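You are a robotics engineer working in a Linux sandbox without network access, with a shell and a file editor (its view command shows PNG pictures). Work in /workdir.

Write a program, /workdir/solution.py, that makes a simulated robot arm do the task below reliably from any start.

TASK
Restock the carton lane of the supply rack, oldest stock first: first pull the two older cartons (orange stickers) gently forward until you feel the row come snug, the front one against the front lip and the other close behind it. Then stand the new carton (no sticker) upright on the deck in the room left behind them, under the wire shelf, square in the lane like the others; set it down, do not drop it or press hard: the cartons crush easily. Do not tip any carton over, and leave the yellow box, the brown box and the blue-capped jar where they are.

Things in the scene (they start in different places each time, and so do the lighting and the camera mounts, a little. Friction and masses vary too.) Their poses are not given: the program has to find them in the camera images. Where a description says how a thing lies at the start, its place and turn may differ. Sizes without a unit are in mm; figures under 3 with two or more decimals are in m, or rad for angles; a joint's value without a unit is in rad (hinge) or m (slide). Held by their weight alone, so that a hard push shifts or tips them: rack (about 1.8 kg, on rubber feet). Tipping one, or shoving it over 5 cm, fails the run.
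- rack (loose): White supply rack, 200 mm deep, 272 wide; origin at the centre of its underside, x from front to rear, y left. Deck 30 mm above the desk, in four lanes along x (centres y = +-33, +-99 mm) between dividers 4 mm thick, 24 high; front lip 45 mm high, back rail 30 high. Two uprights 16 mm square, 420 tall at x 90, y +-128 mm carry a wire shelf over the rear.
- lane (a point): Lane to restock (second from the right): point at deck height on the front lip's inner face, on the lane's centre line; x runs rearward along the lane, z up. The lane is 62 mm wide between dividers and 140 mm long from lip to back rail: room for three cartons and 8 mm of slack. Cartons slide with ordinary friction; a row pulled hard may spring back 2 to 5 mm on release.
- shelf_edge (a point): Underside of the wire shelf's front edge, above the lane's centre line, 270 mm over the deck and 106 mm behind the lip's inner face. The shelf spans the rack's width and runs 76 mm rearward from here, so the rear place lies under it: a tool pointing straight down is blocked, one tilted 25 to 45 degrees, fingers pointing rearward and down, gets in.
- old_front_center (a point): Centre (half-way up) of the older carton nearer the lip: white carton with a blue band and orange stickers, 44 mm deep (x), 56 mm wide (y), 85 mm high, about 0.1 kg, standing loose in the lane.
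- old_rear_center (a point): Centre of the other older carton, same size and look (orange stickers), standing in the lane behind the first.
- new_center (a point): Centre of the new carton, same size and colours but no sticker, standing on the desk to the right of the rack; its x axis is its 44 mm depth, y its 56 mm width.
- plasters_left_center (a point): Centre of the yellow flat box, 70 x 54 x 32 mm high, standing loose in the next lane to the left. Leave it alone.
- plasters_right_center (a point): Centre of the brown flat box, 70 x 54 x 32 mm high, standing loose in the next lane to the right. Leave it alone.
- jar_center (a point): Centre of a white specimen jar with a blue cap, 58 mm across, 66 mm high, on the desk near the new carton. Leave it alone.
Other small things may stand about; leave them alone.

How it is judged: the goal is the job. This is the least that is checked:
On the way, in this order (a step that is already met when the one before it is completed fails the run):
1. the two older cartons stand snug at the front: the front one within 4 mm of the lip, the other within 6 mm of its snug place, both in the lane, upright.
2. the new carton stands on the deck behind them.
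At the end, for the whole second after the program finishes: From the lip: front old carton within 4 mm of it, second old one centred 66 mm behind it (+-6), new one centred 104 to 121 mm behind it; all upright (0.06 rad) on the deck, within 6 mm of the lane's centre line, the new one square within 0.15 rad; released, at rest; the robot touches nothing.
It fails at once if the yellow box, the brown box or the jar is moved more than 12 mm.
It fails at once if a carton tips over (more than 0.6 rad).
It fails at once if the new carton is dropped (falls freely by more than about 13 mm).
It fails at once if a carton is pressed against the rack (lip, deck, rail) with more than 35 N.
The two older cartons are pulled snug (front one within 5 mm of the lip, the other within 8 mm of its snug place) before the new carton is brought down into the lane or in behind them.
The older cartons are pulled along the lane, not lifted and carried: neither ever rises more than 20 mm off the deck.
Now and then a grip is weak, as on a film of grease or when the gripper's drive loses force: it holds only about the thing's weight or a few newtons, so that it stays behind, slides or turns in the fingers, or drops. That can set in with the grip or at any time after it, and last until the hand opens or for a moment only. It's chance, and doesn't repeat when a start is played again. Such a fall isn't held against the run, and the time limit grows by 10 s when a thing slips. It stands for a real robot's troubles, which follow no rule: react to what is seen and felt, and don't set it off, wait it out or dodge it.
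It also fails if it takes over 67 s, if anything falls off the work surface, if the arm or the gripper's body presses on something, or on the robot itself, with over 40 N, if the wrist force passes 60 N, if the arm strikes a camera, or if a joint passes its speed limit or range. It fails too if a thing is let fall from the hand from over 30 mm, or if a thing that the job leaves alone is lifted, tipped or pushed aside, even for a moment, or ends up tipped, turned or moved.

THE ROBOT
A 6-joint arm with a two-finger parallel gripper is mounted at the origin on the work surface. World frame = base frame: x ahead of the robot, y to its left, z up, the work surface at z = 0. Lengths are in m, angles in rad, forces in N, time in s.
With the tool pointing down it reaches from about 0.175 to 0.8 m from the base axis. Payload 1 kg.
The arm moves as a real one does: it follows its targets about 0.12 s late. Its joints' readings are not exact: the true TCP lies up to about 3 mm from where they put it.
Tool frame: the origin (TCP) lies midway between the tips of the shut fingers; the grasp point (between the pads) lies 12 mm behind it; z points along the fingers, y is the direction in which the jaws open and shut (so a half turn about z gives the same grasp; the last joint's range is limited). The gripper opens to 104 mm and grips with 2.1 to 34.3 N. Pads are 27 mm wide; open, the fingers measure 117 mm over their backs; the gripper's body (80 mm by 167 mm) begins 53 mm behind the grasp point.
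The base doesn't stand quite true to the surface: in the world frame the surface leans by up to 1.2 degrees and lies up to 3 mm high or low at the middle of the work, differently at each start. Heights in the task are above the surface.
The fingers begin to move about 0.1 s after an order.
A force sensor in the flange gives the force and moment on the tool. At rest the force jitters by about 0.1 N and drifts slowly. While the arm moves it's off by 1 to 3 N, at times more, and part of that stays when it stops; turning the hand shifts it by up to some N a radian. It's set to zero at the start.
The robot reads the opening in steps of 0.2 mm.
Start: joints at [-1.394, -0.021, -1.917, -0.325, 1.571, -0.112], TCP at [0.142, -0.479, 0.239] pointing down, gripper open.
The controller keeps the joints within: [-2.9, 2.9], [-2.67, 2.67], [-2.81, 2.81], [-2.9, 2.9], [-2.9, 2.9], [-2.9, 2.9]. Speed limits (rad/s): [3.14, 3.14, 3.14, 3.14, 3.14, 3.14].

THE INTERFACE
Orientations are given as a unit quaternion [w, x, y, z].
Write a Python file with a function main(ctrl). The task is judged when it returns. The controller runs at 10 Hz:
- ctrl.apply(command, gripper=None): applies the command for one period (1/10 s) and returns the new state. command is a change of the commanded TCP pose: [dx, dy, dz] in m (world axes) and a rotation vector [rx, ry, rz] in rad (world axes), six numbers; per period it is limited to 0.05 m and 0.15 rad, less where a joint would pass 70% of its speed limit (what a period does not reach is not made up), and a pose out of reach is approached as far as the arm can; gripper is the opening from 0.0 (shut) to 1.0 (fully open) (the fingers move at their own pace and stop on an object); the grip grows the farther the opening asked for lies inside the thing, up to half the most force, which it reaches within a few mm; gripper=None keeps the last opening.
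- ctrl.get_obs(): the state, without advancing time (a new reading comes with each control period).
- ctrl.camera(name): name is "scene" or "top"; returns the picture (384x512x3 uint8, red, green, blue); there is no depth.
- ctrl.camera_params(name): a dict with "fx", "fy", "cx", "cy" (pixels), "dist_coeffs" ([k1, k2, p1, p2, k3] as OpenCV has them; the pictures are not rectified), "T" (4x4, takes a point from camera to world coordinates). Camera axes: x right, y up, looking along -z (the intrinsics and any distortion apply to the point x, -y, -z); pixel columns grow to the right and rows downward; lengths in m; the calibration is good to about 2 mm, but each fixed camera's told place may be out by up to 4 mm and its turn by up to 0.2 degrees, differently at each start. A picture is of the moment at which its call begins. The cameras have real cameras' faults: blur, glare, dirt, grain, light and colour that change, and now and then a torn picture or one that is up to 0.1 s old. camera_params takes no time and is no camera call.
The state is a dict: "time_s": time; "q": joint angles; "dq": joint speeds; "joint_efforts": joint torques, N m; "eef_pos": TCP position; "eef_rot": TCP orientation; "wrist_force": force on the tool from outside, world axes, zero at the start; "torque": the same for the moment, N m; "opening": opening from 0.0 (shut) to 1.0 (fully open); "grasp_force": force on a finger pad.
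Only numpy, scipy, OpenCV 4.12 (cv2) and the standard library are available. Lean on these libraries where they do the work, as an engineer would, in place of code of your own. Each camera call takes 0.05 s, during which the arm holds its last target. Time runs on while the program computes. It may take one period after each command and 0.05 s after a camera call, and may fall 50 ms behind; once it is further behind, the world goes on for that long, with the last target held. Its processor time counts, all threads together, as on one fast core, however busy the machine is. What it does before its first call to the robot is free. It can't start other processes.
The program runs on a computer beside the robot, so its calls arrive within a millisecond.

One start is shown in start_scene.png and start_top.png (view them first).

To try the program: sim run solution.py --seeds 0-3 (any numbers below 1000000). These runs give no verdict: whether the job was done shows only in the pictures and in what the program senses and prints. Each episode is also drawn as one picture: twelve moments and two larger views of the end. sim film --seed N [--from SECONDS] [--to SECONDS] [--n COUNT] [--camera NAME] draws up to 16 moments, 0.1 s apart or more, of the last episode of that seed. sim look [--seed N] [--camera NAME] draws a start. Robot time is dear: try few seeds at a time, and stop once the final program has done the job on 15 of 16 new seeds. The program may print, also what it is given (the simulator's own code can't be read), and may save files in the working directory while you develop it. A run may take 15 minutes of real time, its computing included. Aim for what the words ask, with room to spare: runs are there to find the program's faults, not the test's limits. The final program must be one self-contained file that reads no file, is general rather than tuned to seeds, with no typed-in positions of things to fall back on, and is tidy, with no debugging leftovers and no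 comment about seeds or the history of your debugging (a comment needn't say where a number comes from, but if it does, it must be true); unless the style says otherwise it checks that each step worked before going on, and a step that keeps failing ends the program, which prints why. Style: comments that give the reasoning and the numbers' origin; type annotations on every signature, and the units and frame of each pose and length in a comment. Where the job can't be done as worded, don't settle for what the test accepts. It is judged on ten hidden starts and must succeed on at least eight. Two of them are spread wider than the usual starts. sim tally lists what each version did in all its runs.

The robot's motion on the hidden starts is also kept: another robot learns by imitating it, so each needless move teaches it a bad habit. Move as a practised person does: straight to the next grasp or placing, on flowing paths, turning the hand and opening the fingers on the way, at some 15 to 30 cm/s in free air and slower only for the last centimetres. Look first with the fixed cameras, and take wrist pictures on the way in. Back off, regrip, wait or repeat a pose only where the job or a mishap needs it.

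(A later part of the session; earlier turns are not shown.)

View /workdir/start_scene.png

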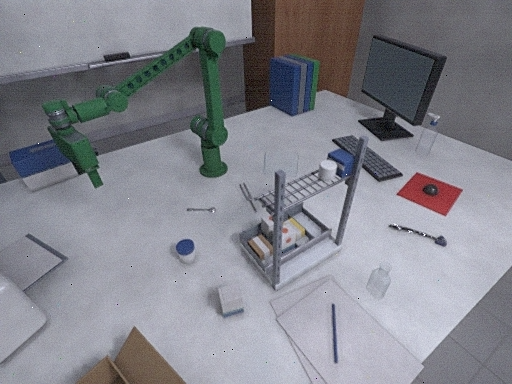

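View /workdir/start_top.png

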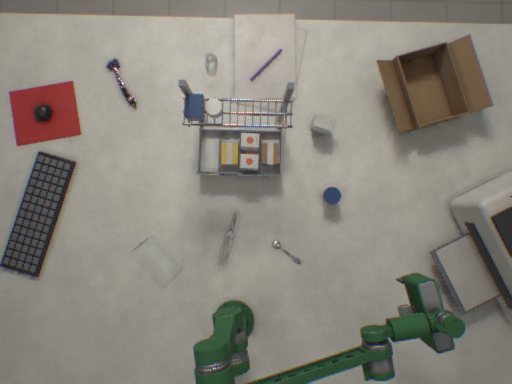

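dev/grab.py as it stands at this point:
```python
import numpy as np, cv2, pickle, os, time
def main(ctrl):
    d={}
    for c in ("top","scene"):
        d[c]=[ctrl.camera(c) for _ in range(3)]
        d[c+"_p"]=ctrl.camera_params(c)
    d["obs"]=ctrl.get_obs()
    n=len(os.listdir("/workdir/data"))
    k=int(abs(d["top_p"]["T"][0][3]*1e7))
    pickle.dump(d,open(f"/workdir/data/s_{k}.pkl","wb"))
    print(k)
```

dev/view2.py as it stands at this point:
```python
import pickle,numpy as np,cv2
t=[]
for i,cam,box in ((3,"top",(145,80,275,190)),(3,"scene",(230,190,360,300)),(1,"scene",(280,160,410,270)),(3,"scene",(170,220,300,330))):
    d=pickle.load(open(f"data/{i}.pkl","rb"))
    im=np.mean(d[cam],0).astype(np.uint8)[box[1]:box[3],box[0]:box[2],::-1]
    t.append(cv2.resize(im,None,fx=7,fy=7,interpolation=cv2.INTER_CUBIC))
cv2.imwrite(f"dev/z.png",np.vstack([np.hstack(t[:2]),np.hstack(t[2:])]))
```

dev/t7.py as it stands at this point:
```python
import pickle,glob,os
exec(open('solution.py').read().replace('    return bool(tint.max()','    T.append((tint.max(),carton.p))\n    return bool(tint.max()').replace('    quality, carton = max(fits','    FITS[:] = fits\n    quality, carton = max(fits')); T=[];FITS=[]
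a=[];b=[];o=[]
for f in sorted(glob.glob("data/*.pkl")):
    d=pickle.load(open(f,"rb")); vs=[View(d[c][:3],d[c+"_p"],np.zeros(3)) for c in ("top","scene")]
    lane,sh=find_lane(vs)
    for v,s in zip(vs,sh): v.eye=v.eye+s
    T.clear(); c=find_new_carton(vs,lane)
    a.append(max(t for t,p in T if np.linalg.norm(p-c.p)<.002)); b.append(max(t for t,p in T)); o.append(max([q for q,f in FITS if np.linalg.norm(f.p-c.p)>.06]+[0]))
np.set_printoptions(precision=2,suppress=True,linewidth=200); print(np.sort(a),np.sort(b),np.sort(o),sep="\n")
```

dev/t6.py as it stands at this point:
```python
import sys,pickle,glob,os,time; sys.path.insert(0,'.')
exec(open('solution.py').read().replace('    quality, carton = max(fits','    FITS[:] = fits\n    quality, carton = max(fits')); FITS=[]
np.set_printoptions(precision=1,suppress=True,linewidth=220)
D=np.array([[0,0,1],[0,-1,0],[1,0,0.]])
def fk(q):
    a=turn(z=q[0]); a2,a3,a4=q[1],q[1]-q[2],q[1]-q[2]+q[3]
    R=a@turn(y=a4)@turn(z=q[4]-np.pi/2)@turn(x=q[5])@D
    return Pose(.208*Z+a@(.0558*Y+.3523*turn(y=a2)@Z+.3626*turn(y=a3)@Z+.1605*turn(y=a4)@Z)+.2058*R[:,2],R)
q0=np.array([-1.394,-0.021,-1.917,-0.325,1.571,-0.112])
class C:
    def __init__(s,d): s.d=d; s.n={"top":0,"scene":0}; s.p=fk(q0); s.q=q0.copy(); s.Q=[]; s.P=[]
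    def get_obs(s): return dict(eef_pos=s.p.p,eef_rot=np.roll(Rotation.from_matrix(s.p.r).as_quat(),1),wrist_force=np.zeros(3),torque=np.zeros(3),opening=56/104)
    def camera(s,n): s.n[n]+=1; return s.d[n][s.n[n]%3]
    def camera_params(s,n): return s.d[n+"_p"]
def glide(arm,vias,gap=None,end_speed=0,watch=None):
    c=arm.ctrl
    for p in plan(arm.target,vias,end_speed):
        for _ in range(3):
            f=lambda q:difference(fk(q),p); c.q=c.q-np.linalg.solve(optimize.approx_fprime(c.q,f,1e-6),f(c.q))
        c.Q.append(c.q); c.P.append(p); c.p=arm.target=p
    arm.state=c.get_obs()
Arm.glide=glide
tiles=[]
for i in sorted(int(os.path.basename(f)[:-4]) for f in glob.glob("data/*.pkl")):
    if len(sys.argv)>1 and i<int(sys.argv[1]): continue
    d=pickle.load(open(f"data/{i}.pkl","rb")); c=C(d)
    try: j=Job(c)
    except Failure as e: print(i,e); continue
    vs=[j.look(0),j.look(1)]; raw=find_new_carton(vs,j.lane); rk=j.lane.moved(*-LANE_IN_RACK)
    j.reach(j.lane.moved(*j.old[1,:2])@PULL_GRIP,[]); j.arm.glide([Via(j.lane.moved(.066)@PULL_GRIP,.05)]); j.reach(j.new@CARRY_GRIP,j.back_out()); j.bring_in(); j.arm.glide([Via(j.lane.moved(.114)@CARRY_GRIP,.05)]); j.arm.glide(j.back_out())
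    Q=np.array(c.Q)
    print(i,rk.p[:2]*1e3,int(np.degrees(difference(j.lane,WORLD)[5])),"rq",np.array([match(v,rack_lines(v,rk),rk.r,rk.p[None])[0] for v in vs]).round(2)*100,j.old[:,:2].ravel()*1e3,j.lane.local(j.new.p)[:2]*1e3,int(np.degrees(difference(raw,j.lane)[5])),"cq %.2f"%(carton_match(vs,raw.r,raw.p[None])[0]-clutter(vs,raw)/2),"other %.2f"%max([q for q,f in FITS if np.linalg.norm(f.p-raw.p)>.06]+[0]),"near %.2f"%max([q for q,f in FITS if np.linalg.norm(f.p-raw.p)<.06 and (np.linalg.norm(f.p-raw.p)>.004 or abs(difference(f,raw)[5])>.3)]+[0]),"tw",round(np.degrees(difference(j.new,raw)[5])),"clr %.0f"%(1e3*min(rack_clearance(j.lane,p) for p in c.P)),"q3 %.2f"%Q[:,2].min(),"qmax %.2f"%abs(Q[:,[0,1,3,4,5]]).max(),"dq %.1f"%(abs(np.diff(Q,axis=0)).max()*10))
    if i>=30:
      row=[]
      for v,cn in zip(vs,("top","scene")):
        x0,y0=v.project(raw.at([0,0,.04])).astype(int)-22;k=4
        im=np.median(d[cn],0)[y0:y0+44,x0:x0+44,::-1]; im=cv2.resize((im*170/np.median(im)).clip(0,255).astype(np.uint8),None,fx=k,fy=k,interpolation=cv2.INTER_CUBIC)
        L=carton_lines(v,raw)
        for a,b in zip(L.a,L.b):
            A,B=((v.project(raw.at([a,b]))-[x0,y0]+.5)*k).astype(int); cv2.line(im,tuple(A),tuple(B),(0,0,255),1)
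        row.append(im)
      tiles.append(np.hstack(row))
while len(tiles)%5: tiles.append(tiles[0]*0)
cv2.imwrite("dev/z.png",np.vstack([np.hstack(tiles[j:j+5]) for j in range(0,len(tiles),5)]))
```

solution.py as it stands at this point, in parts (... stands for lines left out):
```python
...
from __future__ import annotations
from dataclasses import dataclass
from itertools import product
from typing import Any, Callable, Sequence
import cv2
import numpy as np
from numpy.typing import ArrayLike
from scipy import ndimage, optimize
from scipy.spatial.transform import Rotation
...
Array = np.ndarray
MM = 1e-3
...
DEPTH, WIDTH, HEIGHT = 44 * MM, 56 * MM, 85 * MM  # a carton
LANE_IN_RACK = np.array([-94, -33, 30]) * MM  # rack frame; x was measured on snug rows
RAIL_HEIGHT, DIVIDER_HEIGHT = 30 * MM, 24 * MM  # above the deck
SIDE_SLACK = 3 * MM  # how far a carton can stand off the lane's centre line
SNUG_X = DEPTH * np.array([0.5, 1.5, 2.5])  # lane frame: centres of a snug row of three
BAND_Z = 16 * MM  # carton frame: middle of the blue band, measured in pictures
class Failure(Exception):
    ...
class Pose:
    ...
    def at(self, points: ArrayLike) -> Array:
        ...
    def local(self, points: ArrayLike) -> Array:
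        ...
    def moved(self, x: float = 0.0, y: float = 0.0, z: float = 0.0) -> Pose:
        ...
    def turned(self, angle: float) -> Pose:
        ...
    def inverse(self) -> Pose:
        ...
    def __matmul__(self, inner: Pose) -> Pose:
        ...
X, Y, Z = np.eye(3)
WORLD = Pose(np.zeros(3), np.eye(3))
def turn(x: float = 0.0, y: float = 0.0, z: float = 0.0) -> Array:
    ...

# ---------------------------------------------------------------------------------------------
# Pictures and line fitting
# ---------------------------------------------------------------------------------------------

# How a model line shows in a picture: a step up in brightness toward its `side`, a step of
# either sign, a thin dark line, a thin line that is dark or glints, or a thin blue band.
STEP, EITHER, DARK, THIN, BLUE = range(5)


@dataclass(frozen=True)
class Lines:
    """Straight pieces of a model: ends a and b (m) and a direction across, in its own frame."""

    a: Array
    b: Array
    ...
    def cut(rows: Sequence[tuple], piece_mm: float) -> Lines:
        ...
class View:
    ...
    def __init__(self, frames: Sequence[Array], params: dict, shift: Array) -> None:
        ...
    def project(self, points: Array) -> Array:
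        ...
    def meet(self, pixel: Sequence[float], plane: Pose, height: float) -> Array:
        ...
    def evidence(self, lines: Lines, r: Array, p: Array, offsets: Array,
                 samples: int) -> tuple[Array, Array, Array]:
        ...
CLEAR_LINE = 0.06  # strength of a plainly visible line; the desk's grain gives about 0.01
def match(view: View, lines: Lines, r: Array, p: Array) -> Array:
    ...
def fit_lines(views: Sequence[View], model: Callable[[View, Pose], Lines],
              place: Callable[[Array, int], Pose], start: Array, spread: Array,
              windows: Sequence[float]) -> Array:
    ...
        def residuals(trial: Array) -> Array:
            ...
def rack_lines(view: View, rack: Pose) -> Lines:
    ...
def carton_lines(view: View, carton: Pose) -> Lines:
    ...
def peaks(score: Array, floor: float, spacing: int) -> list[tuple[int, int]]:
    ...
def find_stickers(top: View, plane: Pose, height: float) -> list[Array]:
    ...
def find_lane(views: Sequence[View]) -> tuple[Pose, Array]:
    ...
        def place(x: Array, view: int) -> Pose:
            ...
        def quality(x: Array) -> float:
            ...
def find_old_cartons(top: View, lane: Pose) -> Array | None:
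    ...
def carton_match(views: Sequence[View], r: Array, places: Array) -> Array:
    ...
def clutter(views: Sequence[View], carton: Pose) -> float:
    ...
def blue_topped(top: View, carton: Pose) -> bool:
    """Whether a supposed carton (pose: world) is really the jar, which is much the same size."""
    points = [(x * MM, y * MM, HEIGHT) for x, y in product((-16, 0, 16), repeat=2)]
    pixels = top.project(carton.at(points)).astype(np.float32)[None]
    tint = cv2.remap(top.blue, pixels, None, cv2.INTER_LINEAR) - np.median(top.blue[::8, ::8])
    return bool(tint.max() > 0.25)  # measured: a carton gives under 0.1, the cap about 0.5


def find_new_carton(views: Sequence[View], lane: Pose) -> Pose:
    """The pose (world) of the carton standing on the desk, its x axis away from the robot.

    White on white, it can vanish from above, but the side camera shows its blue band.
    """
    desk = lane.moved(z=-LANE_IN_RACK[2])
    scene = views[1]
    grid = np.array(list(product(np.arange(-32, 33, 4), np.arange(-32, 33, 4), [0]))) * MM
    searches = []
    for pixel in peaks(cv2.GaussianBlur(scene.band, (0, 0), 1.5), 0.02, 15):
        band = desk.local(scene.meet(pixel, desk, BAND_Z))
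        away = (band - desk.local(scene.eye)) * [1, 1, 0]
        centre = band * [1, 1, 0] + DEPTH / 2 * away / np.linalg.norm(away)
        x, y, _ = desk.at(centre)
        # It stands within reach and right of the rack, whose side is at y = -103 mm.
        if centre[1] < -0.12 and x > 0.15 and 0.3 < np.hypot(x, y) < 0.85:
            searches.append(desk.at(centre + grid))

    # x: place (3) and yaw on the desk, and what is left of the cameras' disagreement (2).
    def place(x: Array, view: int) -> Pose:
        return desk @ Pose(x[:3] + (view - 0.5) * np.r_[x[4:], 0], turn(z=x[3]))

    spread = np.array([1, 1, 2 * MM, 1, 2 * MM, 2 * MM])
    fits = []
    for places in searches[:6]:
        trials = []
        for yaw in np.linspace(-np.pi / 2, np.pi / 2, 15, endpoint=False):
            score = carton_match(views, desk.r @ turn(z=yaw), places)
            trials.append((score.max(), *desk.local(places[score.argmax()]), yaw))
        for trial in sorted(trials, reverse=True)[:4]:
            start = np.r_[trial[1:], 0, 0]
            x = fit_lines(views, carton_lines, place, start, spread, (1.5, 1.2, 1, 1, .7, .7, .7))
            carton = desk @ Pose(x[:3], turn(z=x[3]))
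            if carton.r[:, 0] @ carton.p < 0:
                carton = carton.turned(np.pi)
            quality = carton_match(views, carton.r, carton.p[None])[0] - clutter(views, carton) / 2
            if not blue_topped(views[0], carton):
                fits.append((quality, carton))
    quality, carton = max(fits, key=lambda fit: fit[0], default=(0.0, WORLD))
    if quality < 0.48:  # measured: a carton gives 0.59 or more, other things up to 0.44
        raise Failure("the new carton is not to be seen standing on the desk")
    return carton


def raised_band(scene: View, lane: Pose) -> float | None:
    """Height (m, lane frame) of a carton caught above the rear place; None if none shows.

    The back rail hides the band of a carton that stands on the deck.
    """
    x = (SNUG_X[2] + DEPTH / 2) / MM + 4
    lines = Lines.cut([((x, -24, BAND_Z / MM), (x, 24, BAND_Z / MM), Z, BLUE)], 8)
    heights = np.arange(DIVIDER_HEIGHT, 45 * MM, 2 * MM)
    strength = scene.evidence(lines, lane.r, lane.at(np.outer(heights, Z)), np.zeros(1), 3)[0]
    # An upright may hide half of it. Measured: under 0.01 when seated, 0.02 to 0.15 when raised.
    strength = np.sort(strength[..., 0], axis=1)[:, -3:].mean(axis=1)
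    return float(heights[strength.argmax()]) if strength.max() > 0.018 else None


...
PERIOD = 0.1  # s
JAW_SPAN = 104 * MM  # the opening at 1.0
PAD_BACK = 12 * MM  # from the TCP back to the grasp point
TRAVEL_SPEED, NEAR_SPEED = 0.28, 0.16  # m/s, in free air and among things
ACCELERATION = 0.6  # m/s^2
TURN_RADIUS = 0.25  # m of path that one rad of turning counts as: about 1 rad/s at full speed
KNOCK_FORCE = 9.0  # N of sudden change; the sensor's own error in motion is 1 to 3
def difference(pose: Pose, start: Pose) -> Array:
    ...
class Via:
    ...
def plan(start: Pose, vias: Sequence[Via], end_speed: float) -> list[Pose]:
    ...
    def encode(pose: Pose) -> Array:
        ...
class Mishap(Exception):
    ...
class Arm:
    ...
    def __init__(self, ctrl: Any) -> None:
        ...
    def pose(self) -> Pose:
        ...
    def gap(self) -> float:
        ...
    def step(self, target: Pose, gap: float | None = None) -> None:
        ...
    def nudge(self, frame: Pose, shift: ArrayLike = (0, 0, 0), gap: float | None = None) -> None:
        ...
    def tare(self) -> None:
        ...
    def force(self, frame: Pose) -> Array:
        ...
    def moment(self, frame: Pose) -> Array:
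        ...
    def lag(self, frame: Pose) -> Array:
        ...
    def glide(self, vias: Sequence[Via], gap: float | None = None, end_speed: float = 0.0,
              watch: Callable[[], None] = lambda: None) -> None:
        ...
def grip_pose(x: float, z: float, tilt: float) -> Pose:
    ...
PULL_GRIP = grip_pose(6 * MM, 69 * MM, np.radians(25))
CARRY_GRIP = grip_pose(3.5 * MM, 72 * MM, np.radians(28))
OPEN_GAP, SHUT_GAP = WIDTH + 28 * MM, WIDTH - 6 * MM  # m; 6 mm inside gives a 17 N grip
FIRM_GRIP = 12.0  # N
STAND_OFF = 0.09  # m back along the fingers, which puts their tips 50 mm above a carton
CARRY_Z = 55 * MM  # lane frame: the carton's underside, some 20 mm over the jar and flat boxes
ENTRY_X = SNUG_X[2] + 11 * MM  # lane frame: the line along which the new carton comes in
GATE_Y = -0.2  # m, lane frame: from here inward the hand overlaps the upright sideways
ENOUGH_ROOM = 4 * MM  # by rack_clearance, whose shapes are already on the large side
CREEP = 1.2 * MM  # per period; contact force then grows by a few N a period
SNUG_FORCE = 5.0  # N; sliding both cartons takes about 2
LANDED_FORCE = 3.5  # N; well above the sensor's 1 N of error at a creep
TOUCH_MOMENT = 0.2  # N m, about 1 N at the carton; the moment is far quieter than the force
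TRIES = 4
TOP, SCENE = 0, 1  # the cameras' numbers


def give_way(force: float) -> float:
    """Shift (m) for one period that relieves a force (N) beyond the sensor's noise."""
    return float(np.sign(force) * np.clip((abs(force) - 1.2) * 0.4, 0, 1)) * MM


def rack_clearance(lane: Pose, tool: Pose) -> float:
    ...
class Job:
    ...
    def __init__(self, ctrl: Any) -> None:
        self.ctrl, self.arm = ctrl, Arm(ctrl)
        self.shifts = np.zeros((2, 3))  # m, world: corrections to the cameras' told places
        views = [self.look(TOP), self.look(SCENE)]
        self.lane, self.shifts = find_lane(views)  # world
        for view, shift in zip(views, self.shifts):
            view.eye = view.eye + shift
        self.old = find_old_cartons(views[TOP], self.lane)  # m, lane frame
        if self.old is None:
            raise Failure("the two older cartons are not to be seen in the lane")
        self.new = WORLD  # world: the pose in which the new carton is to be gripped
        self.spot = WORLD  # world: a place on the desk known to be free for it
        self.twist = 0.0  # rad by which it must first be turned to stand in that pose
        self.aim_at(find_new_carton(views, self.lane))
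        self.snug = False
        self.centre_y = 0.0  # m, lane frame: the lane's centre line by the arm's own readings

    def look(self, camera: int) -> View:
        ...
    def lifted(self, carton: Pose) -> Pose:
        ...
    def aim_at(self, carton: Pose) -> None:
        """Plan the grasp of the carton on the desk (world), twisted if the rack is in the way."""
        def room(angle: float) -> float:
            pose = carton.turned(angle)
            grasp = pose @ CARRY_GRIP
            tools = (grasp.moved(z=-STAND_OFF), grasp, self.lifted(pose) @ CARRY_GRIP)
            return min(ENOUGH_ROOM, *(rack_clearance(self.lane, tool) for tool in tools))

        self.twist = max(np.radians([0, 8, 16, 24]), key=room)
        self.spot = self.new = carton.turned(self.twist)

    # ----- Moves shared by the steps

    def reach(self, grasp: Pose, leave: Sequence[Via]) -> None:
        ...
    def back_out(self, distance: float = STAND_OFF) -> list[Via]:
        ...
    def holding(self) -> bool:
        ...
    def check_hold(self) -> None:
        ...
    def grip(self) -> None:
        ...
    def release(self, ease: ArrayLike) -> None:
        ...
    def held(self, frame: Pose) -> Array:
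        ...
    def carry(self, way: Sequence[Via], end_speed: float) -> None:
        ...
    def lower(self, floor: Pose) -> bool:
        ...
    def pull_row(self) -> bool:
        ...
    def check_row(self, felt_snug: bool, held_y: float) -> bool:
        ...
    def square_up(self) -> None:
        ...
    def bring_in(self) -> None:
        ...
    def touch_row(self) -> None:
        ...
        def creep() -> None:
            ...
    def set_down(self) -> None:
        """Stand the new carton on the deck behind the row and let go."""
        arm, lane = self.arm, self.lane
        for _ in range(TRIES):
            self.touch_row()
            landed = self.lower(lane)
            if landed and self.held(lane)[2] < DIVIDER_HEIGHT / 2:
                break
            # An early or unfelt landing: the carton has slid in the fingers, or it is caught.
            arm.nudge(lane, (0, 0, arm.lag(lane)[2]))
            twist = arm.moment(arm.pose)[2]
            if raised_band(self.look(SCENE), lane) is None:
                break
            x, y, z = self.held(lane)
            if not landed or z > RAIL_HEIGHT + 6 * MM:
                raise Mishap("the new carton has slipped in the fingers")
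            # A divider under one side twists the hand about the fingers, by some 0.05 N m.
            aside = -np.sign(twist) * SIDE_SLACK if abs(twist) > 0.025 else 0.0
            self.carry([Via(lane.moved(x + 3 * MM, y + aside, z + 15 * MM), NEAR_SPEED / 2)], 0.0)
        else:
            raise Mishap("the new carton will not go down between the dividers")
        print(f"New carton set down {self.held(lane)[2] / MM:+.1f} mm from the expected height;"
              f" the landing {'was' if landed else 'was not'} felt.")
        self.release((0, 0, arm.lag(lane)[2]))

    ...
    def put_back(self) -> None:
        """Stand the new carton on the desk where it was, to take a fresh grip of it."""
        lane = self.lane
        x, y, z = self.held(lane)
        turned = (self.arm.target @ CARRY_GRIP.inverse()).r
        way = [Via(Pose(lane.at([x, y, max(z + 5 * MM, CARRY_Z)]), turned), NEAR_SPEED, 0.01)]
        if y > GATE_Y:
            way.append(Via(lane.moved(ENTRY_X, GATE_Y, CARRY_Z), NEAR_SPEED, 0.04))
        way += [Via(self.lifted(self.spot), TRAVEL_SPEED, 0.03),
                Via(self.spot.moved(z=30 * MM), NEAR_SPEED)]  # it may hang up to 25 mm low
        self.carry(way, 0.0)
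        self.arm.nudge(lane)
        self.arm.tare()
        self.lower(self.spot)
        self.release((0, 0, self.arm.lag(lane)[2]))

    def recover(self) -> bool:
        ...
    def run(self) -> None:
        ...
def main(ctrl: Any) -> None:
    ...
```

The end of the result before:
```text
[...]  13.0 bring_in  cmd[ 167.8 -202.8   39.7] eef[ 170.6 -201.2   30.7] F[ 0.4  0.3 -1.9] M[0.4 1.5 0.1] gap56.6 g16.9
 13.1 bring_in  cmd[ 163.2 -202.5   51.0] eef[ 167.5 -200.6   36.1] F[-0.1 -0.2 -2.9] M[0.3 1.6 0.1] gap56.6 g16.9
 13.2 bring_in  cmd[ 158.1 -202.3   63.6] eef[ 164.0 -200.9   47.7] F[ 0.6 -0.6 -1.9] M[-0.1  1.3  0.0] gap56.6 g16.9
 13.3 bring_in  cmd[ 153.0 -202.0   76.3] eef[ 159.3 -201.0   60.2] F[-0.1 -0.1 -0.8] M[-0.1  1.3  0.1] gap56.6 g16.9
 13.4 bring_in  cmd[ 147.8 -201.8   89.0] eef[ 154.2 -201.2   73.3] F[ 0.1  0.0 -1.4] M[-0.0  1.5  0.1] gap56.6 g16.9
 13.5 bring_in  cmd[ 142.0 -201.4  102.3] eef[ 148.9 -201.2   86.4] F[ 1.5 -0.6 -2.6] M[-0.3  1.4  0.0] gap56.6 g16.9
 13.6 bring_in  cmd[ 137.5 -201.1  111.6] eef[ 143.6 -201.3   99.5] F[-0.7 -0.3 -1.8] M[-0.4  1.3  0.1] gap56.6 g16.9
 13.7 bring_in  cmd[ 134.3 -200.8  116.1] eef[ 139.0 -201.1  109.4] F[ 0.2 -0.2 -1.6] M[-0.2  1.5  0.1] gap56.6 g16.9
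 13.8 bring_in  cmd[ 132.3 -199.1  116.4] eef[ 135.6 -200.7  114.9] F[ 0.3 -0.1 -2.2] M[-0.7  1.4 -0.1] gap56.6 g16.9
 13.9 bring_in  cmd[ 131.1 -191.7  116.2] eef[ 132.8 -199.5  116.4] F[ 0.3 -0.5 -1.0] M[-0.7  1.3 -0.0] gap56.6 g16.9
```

```bash
cd /workdir; sim run solution.py --seeds 108-115 | grep -v -E "printed|drawn"; sim tally | tail -n 3; ls pics | grep -E "_1[01][0-9]\.png" | tr '\n' ' '
```

```text
seed 108: ran (18.04 s, 0.69 s of it while the program computed)
  peaks (forces smoothed over 0.04 s; joint_speed as a share of its limit): {'wrist_N': 7.95, 'joint_speed': 0.27}
    Older cartons seen 22.8 and 66.9 mm behind the lip; the row felt snug.
    New carton set down +1.8 mm from the expected height; the landing was felt.
    The lane is restocked.
seed 109: ran (2.05 s, 0.45 s of it while the program computed)
  peaks (forces smoothed over 0.04 s; joint_speed as a share of its limit): {'wrist_N': 0.01, 'joint_speed': 0.0}
    Stopped: the new carton is not to be seen standing on the desk.
seed 110: ran (19.02 s, 0.57 s of it while the program computed)
  peaks (forces smoothed over 0.04 s; joint_speed as a share of its limit): {'wrist_N': 4.45, 'joint_speed': 0.25}
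    Older cartons seen 19.3 and 63.3 mm behind the lip; the row did not feel snug.
    New carton set down -0.5 mm from the expected height; the landing was felt.
    The lane is restocked.
seed 111: ran (18.05 s, 0.7 s of it while the program computed)
  peaks (forces smoothed over 0.04 s; joint_speed as a share of its limit): {'wrist_N': 8.83, 'joint_speed': 0.24}
    Older cartons seen 20.4 and 64.6 mm behind the lip; the row felt snug.
    New carton set down -0.1 mm from the expected height; the landing was felt.
    The lane is restocked.
seed 112: ran (17.65 s, 0.6 s of it while the program computed)
  peaks (forces smoothed over 0.04 s; joint_speed as a share of its limit): {'wrist_N': 6.23, 'joint_speed': 0.23}
    Older cartons seen 23.9 and 68.3 mm behind the lip; the row felt snug.
    New carton set down +1.1 mm from the expected height; the landing was felt.
    The lane is restocked.
seed 113: ran (1.91 s, 0.31 s of it while the program computed)
  peaks (forces smoothed over 0.04 s; joint_speed as a share of its limit): {'wrist_N': 0.01, 'joint_speed': 0.0}
    Stopped: the new carton is not to be seen standing on the desk.
seed 114: ran (19.67 s, 0.62 s of it while the program computed)
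  peaks (forces smoothed over 0.04 s; joint_speed as a share of its limit): {'wrist_N': 6.4, 'joint_speed': 0.2}
    Older cartons seen 22.2 and 66.2 mm behind the lip; the row felt snug.
    New carton set down +1.4 mm from the expected height; the landing was felt.
    The lane is restocked.
seed 115: ran (20.2 s, 0.65 s of it while the program computed)
  peaks (forces smoothed over 0.04 s; joint_speed as a share of its limit): {'wrist_N': 7.29, 'joint_speed': 0.21}
    Older cartons seen 22.8 and 67.1 mm behind the lip; the row felt snug.
    New carton set down -1.7 mm from the expected height; the landing was felt.
    The lane is restocked.
8 run
version 12, dev/try2.py: 1 runs, on seeds 43; peak wrist force 7 N, highest fall 0 mm, largest shift of a thing to be left alone 0 mm
version 13, solution.py as it stands: 16 runs, on seeds 100-115; peak wrist force 9 N, highest fall 0 mm, largest shift of a thing to be left alone 1 mm
version 14, dev/try.py: 2 runs, on seeds 100,102; peak wrist force 8 N, highest fall 0 mm, largest shift of a thing to be left alone 0 mm
film_78_100.png film_78_101.png film_78_102.png film_78_103.png film_78_104.png film_78_105.png film_78_106.png film_78_107.png film_80_100.png film_80_102.png film_88_108.png film_88_110.png film_88_111.png film_88_112.png film_88_114.png film_88_115.png part_1_100.png part_2_101.png part_3_102.png
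```

```bash
cd /workdir; sim run dev/grab.py --seeds 109,113 | grep -E "^seed|^    [0-9]" | paste - - | awk '{gsub(":","",$2); print "mv data/s_"$NF".pkl data/"$2".pkl"}' | sh
cat > dev/t9.py <<'E'
import pickle,sys
exec(open('solution.py').read().replace('            if not blue_topped','            print("   ",desk.local(carton.p)*1e3,round(quality,2),round(clutter(views,carton),2),blue_topped(views[0],carton))\n            if not blue_topped').replace("        # It stands within reach",'        print("peak",pixel,centre*1e3,cv2.GaussianBlur(scene.band, (0, 0), 1.5)[pixel[1],pixel[0]]) if centre[1] < -0.12 and x > 0.15 and 0.3 < np.hypot(x, y) < 0.85 else 0\n        #'))
np.set_printoptions(precision=0,suppress=True); rows=[]
for i in sys.argv[1:]:
    d=pickle.load(open(f"data/{i}.pkl","rb")); vs=[View(d[c][:3],d[c+"_p"],np.zeros(3)) for c in ("top","scene")]
    lane,sh=find_lane(vs); print(i)
    for v,s in zip(vs,sh): v.eye=v.eye+s
    try: print(lane.local(find_new_carton(vs,lane).p)*1e3)
    except Failure as e: print(e)
    f=lambda im:cv2.resize(im,None,fx=3,fy=3,interpolation=cv2.INTER_CUBIC)
    rows.append(np.hstack([f(np.median(d["top"],0).astype(np.uint8)[70:270,220:440,::-1]),f(np.median(d["scene"],0).astype(np.uint8)[170:370,100:320,::-1]),f(np.clip(vs[1].band[170:370,100:320,None]*1500+30,0,255).astype(np.uint8).repeat(3,2))]))
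cv2.imwrite("dev/z.png",np.vstack(rows))
E
python3 dev/t9.py 109 113 | sed 's/np.int64//g'
```

View /workdir/dev/z.png

```text
109
peak ((110), (341)) [ 198. -694.    0.] 0.095862664
peak ((59), (245)) [-218. -789.    0.] 0.027690921
peak ((58), (304)) [  19. -804.    0.] 0.026323043
    [ 225. -696.    1.] 0.25 0.24 False
    [ 231. -697.    1.] 0.17 0.31 False
    [ 236. -705.    1.] 0.14 0.36 False
    [ 220. -663.   -0.] 0.24 0.19 False
    [-231. -776.    0.] 0.33 0.31 False
    [-238. -782.    0.] 0.38 0.28 False
    [-250. -776.    1.] 0.26 0.4 False
    [-214. -769.   -0.] 0.28 0.35 False
    [ -14. -816.   -0.] 0.14 0.56 False
    [  -3. -804.    1.] 0.11 0.61 False
    [  12. -821.   -0.] 0.19 0.41 False
    [   2. -808.    0.] 0.1 0.6 False
the new carton is not to be seen standing on the desk
113
peak ((103), (342)) [  35. -582.    0.] 0.08759482
peak ((58), (304)) [-144. -666.    0.] 0.030381335
    [  68. -588.    0.] 0.18 0.31 False
    [  63. -578.    1.] 0.21 0.24 False
    [  72. -599.    1.] 0.16 0.31 False
    [  70. -569.    0.] 0.16 0.36 False
    [-178. -672.    1.] 0.1 0.49 False
    [-177. -668.    1.] 0.1 0.55 False
    [-174. -665.    2.] 0.1 0.52 False
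    [-176. -661.    0.] 0.1 0.54 False
the new carton is not to be seen standing on the desk
```

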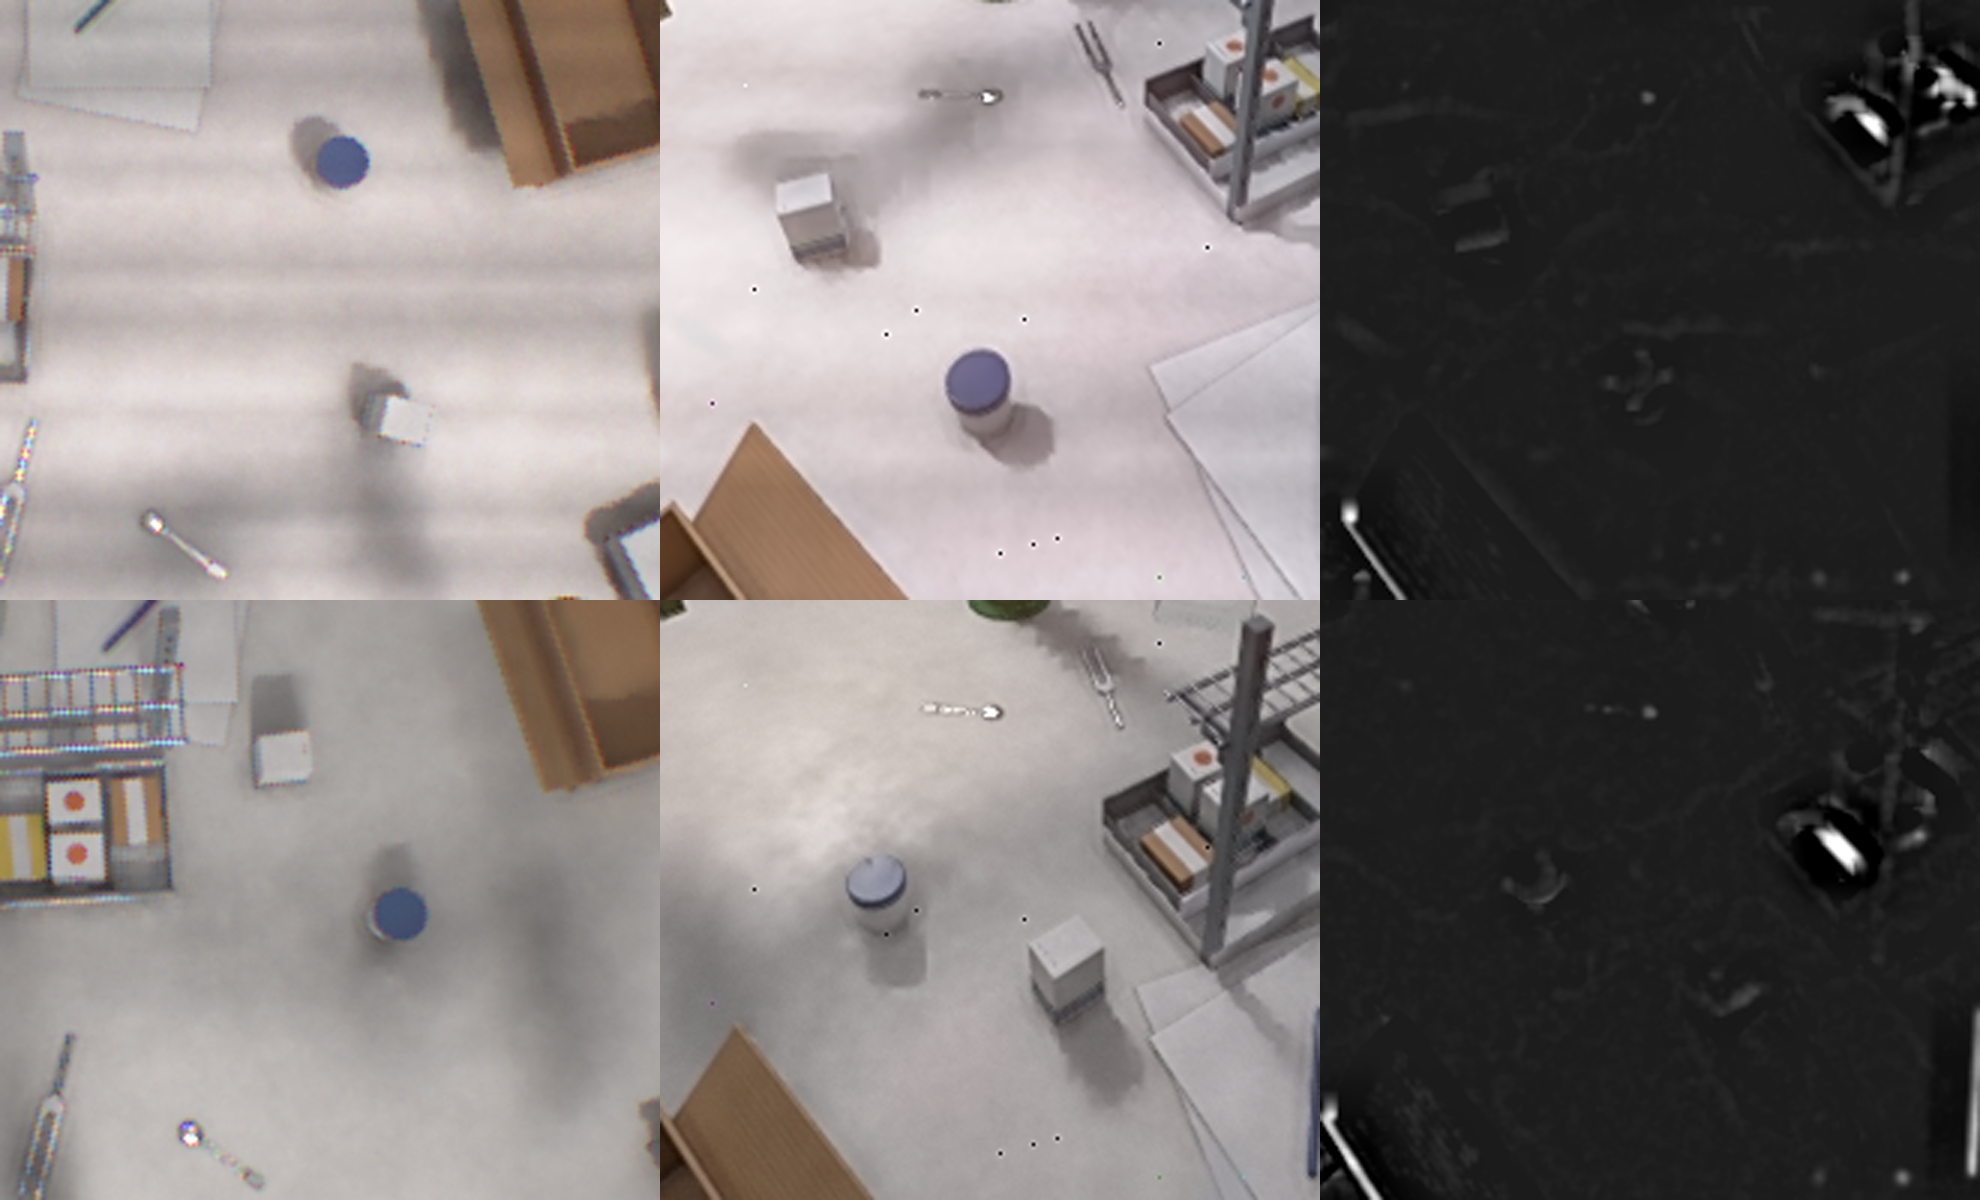

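```bash
cd /workdir; python3 - <<'E'
s=open('solution.py').read()
def rep(a,b):
    global s
    assert s.count(a)==1,(s.count(a),a); s=s.replace(a,b)
a=s.index("def find_new_carton("); b=s.index("    # x: place (3) and yaw on the desk")
s=s[:a]+'''def likely_places(views: Sequence[View], desk: Pose) -> list[Array]:
    """Places (m, in `desk`) where a carton may stand, likeliest first, whatever its yaw.

    Both cameras should see an outline round a plain top there, and the side camera a dark band
    below. Colour is no guide: against the light the band is nearly grey.
    """
    # Right of the rack, whose side is at y = -103 mm, and as far as the arm might reach.
    x, y = np.meshgrid(np.arange(-450, 400, 6), np.arange(-130, -900, -6), indexing="ij")
    places = np.dstack([x, y, 0 * x]) * MM

    def sample(view: View, picture: Array, offset: Array) -> Array:
        pixels = view.project(desk.at(places + offset)).astype(np.float32)
        return cv2.remap(picture, pixels, None, cv2.INTER_LINEAR)

    spokes = [turn(z=angle) @ X for angle in np.arange(12) * np.pi / 6]
    score = np.zeros(x.shape, np.float32)
    for view in views:
        edges = np.tanh(np.hypot(view.maps[..., 0], view.maps[..., 1]) / CLEAR_LINE / 2)
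        near_edge = cv2.dilate(edges, np.ones((3, 3)))
        score += np.mean([sample(view, near_edge, HEIGHT * Z + WIDTH / 2 * spoke)
                          for spoke in spokes], axis=0)
        score -= sample(view, cv2.blur(edges, (5, 5)), HEIGHT * Z)
    toward = (desk.local(views[SCENE].eye) - places) * [1, 1, 0]
    toward /= np.linalg.norm(toward, axis=-1, keepdims=True)
    dark = cv2.dilate(cv2.blur(views[SCENE].maps[..., 2], (5, 3)), np.ones((5, 3)))
    score += np.tanh(sample(views[SCENE], dark, BAND_Z * Z + WIDTH / 2 * toward) / CLEAR_LINE) / 2
    world = desk.at(places)
    reach = np.hypot(world[..., 0], world[..., 1])
    score[(reach < 0.3) | (reach > 0.85) | (world[..., 0] < 0.15)] = 0
    return [places[row, column] for column, row in peaks(score, 0.0, 11)]


def find_new_carton(views: Sequence[View], lane: Pose) -> Pose:
    """The pose (world) of the carton standing on the desk, its x axis away from the robot."""
    desk = lane.moved(z=-LANE_IN_RACK[2])
    grid = np.array(list(product(np.arange(-18, 19, 3), np.arange(-18, 19, 3), [0]))) * MM

'''+s[b:]
rep('''    for places in searches[:6]:
        trials = []
''','''    for centre in likely_places(views, desk)[:6]:
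        places, trials = desk.at(centre + grid), []
''')
rep("TOP, SCENE = 0, 1  # the cameras' numbers\n","")
rep("STEP, EITHER, DARK, THIN, BLUE = range(5)\n","STEP, EITHER, DARK, THIN, BLUE = range(5)\nTOP, SCENE = 0, 1  # the cameras' places in a list of views\n")
s=s.replace("views[0]","views[TOP]")
old=s[s.index("            if landed and self.held(lane)[2] < DIVIDER_HEIGHT / 2:"):s.index("            # A divider under one side")]
rep(old,'''            x, y, z = self.held(lane)
            # Lower than a divider could stop it, it is on the deck, even if it slid a little.
            if landed and z < DIVIDER_HEIGHT - 8 * MM:
                break
            # A slack grip slides down the standing carton; the picture tells what that stands on.
            arm.nudge(lane, (0, 0, arm.lag(lane)[2]))
            if not landed and raised_band(self.look(SCENE), lane) is None:
                break
            if not landed or z > RAIL_HEIGHT + 6 * MM:
                raise Mishap("the new carton has slipped in the fingers")
''')
rep("            aside = -np.sign(twist)","            twist = arm.moment(arm.pose)[2]\n            aside = -np.sign(twist)")
rep("np.radians([0, 8, 16, 24])","np.radians([0, 8, 16, 24, 32])")
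rep("Measured: under 0.01 when seated, 0.02 to 0.15 when raised.","Measured: under 0.01 when seated, 0.02 to 0.15 when raised.")
open('solution.py','w').write(s)
E
cat > dev/t10.py <<'E'
import pickle,glob,os,sys,time
exec(open('solution.py').read().replace('    quality, carton = max(fits','    FITS[:] = fits\n    quality, carton = max(fits')); FITS=[]
np.set_printoptions(precision=0,suppress=True); R=[]
for i in sorted(int(os.path.basename(f)[:-4]) for f in glob.glob("data/*.pkl")):
    if len(sys.argv)>1 and i<int(sys.argv[1]): continue
    d=pickle.load(open(f"data/{i}.pkl","rb")); vs=[View(d[c][:3],d[c+"_p"],np.zeros(3)) for c in ("top","scene")]
    try:
        lane,sh=find_lane(vs)
        for v,s in zip(vs,sh): v.eye=v.eye+s
        old=find_old_cartons(vs[0],lane); rk=lane.moved(*-LANE_IN_RACK)
        t=time.process_time(); c=find_new_carton(vs,lane); t=time.process_time()-t
    except Failure as e: print(i,"FAIL",e); continue
    desk=lane.moved(z=-.03); L=np.array(likely_places(vs,desk)); e=np.linalg.norm(L-desk.local(c.p),axis=1)
    print(i,"rq %.2f"%np.mean([match(v,rack_lines(v,rk),rk.r,rk.p[None])[0] for v in vs]),old[:,:2].ravel()*1e3,lane.local(c.p)[:2]*1e3,int(np.degrees(difference(c,lane)[5])),"rank",e.argmin(),"off %.0f"%(e.min()*1e3),"q %.2f"%max(q for q,f in FITS),"other %.2f"%max([q for q,f in FITS if np.linalg.norm(f.p-c.p)>.06]+[0]),"near %.2f"%max([q for q,f in FITS if np.linalg.norm(f.p-c.p)<.06 and (np.linalg.norm(f.p-c.p)>.004 or abs(difference(f,c)[5])>.3)]+[0]),"%.2fs"%t)
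E
OPENBLAS_NUM_THREADS=1 python3 dev/t10.py
```

```text
0 rq 0.89 [ 43.   1. 105.   1.] [  25. -392.] -8 rank 0 off 4 q 0.86 other 0.43 near 0.41 0.39s
1 rq 0.89 [ 32.  -0. 102.  -1.] [-130. -534.] -28 rank 0 off 5 q 0.88 other 0.32 near 0.45 0.38s
2 rq 0.89 [39.  0. 99. -0.] [  21. -245.] 1 rank 1 off 3 q 0.75 other 0.37 near 0.23 0.38s
3 rq 0.81 [ 31.  -0. 110.  -1.] [ 144. -280.] -17 rank 1 off 2 q 0.85 other 0.35 near 0.35 0.40s
4 rq 0.91 [ 38.  -0. 110.  -0.] [ 133. -390.] -49 rank 0 off 3 q 0.82 other 0.46 near 0.68 0.38s
5 rq 0.91 [30.  0. 93.  1.] [ 179. -423.] -41 rank 0 off 6 q 0.80 other 0.42 near 0.51 0.38s
6 rq 0.91 [ 44.   1. 108.  -1.] [ -45. -307.] -24 rank 0 off 4 q 0.79 other 0.40 near 0.54 0.38s
7 rq 0.88 [ 35.   1. 111.   0.] [-113. -310.] -30 rank 1 off 1 q 0.80 other 0.29 near 0.22 0.38s
8 rq 0.80 [41. -0. 92. -1.] [-201. -557.] -48 rank 1 off 4 q 0.71 other 0.35 near 0.36 0.39s
9 rq 0.87 [41.  1. 93.  0.] [ 147. -185.] 0 rank 0 off 3 q 0.85 other 0.37 near 0.44 0.38s
10 rq 0.92 [ 36.  -0. 100.   1.] [ 137. -296.] 0 rank 0 off 4 q 0.89 other 0.25 near 0.36 0.39s
11 rq 0.77 [ 32.   1. 113.   1.] [ 225. -570.] -36 rank 0 off 3 q 0.82 other 0.42 near 0.65 0.39s
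20 rq 0.86 [ 37.  -2. 110.  -0.] [-130. -341.] -49 rank 1 off 2 q 0.72 other 0.44 near 0.00 0.42s
21 rq 0.86 [ 40.   1. 116.   0.] [ -87. -333.] -49 rank 1 off 6 q 0.69 other 0.29 near 0.51 0.45s
22 rq 0.84 [37.  1. 94. -0.] [ 105. -284.] -29 rank 1 off 4 q 0.79 other 0.35 near 0.00 0.46s
23 rq 0.79 [ 40.   0. 110.  -0.] [ -17. -268.] 1 rank 1 off 1 q 0.86 other 0.42 near 0.00 0.48s
24 rq 0.84 [ 36.   0. 107.   1.] [ 130. -497.] -53 rank 0 off 8 q 0.85 other 0.33 near 0.57 0.43s
25 rq 0.65 [29. -2. 95. -1.] [ 190. -226.] -12 rank 1 off 4 q 0.82 other 0.49 near 0.00 0.47s
30 rq 0.75 [ 43.   1. 103.   0.] [ 113. -543.] -7 rank 2 off 5 q 0.67 other 0.53 near 0.55 0.48s
31 rq 0.83 [ 38.  -2. 113.  -1.] [ 168. -286.] -13 rank 0 off 1 q 0.85 other 0.41 near 0.57 0.43s
32 rq 0.82 [ 41.   1. 112.   0.] [ -19. -404.] -22 rank 1 off 4 q 0.66 other 0.37 near 0.41 0.44s
33 rq 0.88 [37. -1. 95. -0.] [ -89. -536.] -52 rank 0 off 2 q 0.85 other 0.38 near 0.27 0.46s
34 rq 0.63 [ 37.  -0. 104.   1.] [ 141. -569.] -37 rank 1 off 3 q 0.78 other 0.51 near 0.58 0.46s
35 rq 0.91 [ 30.  -1. 110.   1.] [ -83. -197.] -48 rank 0 off 5 q 0.82 other 0.42 near 0.73 0.51s
36 rq 0.78 [40. -1. 99. -1.] [ 173. -333.] -12 rank 1 off 1 q 0.75 other 0.34 near 0.00 0.49s
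37 rq 0.92 [35. -0. 96. -0.] [ -81. -437.] -26 rank 1 off 3 q 0.86 other 0.42 near 0.42 0.48s
38 rq 0.79 [ 44.  -2. 102.  -1.] [  96. -252.] -18 rank 1 off 2 q 0.69 other 0.51 near 0.00 0.52s
39 rq 0.70 [ 38.   0. 114.   0.] [ 214. -369.] -20 rank 3 off 5 q 0.59 other 0.44 near 0.00 0.49s
40 rq 0.93 [ 39.   0. 105.   1.] [ 177. -294.] -27 rank 1 off 4 q 0.75 other 0.37 near 0.00 0.48s
41 rq 0.76 [ 43.  -1. 100.  -0.] [  39. -449.] -29 rank 1 off 3 q 0.77 other 0.28 near 0.37 0.45s
42 rq 0.71 [31.  1. 95. -1.] [ 102. -246.] -2 rank 0 off 2 q 0.81 other 0.38 near 0.00 0.52s
43 rq 0.93 [ 38.  -1. 101.   0.] [ 115. -190.] -14 rank 0 off 1 q 0.83 other 0.41 near 0.31 0.52s
44 rq 0.80 [ 31.   1. 108.   0.] [ 118. -296.] -34 rank 1 off 5 q 0.73 other 0.39 near 0.00 0.48s
45 rq 0.94 [ 36.   0. 101.  -0.] [-232. -487.] -69 rank 1 off 5 q 0.67 other 0.42 near 0.65 0.49s
46 rq 0.92 [ 44.  -1. 103.   1.] [  93. -391.] -43 rank 0 off 4 q 0.83 other 0.39 near 0.70 0.51s
47 rq 0.82 [ 47.  -1. 107.  -1.] [ 221. -455.] -43 rank 1 off 5 q 0.83 other 0.35 near 0.00 0.47s
48 rq 0.90 [ 40.   1. 110.  -1.] [ 117. -340.] -12 rank 1 off 3 q 0.77 other 0.43 near 0.38 0.48s
49 rq 0.89 [ 40.  -1. 104.  -1.] [ -67. -363.] -44 rank 1 off 6 q 0.78 other 0.36 near 0.00 0.48s
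50 rq 0.80 [31. -0. 99. -1.] [-132. -337.] -58 rank 1 off 7 q 0.78 other 0.30 near 0.55 0.51s
51 rq 0.90 [ 41.   0. 101.   1.] [ 156. -251.] -19 rank 0 off 1 q 0.85 other 0.36 near 0.50 0.51s
52 rq 0.79 [38.  1. 98.  1.] [  67. -476.] -22 rank 1 off 4 q 0.74 other 0.41 near 0.56 0.52s
53 rq 0.78 [ 31.  -1. 116.  -0.] [ 119. -284.] -21 rank 0 off 5 q 0.81 other 0.50 near 0.00 0.53s
54 rq 0.87 [ 30.  -1. 113.   0.] [ 119. -544.] -39 rank 0 off 2 q 0.88 other 0.33 near 0.68 0.53s
55 rq 0.93 [35.  1. 92.  0.] [ 106. -248.] -19 rank 0 off 4 q 0.79 other 0.37 near 0.00 0.51s
56 rq 0.92 [ 37.  -0. 105.  -0.] [ -43. -288.] -26 rank 0 off 2 q 0.90 other 0.41 near 0.00 0.53s
57 rq 0.92 [34. -1. 97. -0.] [ 130. -321.] -8 rank 1 off 4 q 0.77 other 0.37 near 0.40 0.47s
58 rq 0.80 [ 41.  -0. 103.   1.] [-159. -579.] -37 rank 0 off 6 q 0.74 other 0.45 near 0.50 0.48s
59 rq 0.85 [33. -1. 96.  1.] [ 153. -361.] 5 rank 1 off 4 q 0.80 other 0.36 near 0.00 0.56s
109 rq 0.83 [ 38.  -2. 104.   0.] [ -24. -516.] -10 rank 1 off 2 q 0.69 other 0.40 near 0.00 0.55s
113 rq 0.93 [36.  1. 92.  0.] [ 135. -233.] 3 rank 0 off 4 q 0.80 other 0.46 near 0.00 0.55s
```

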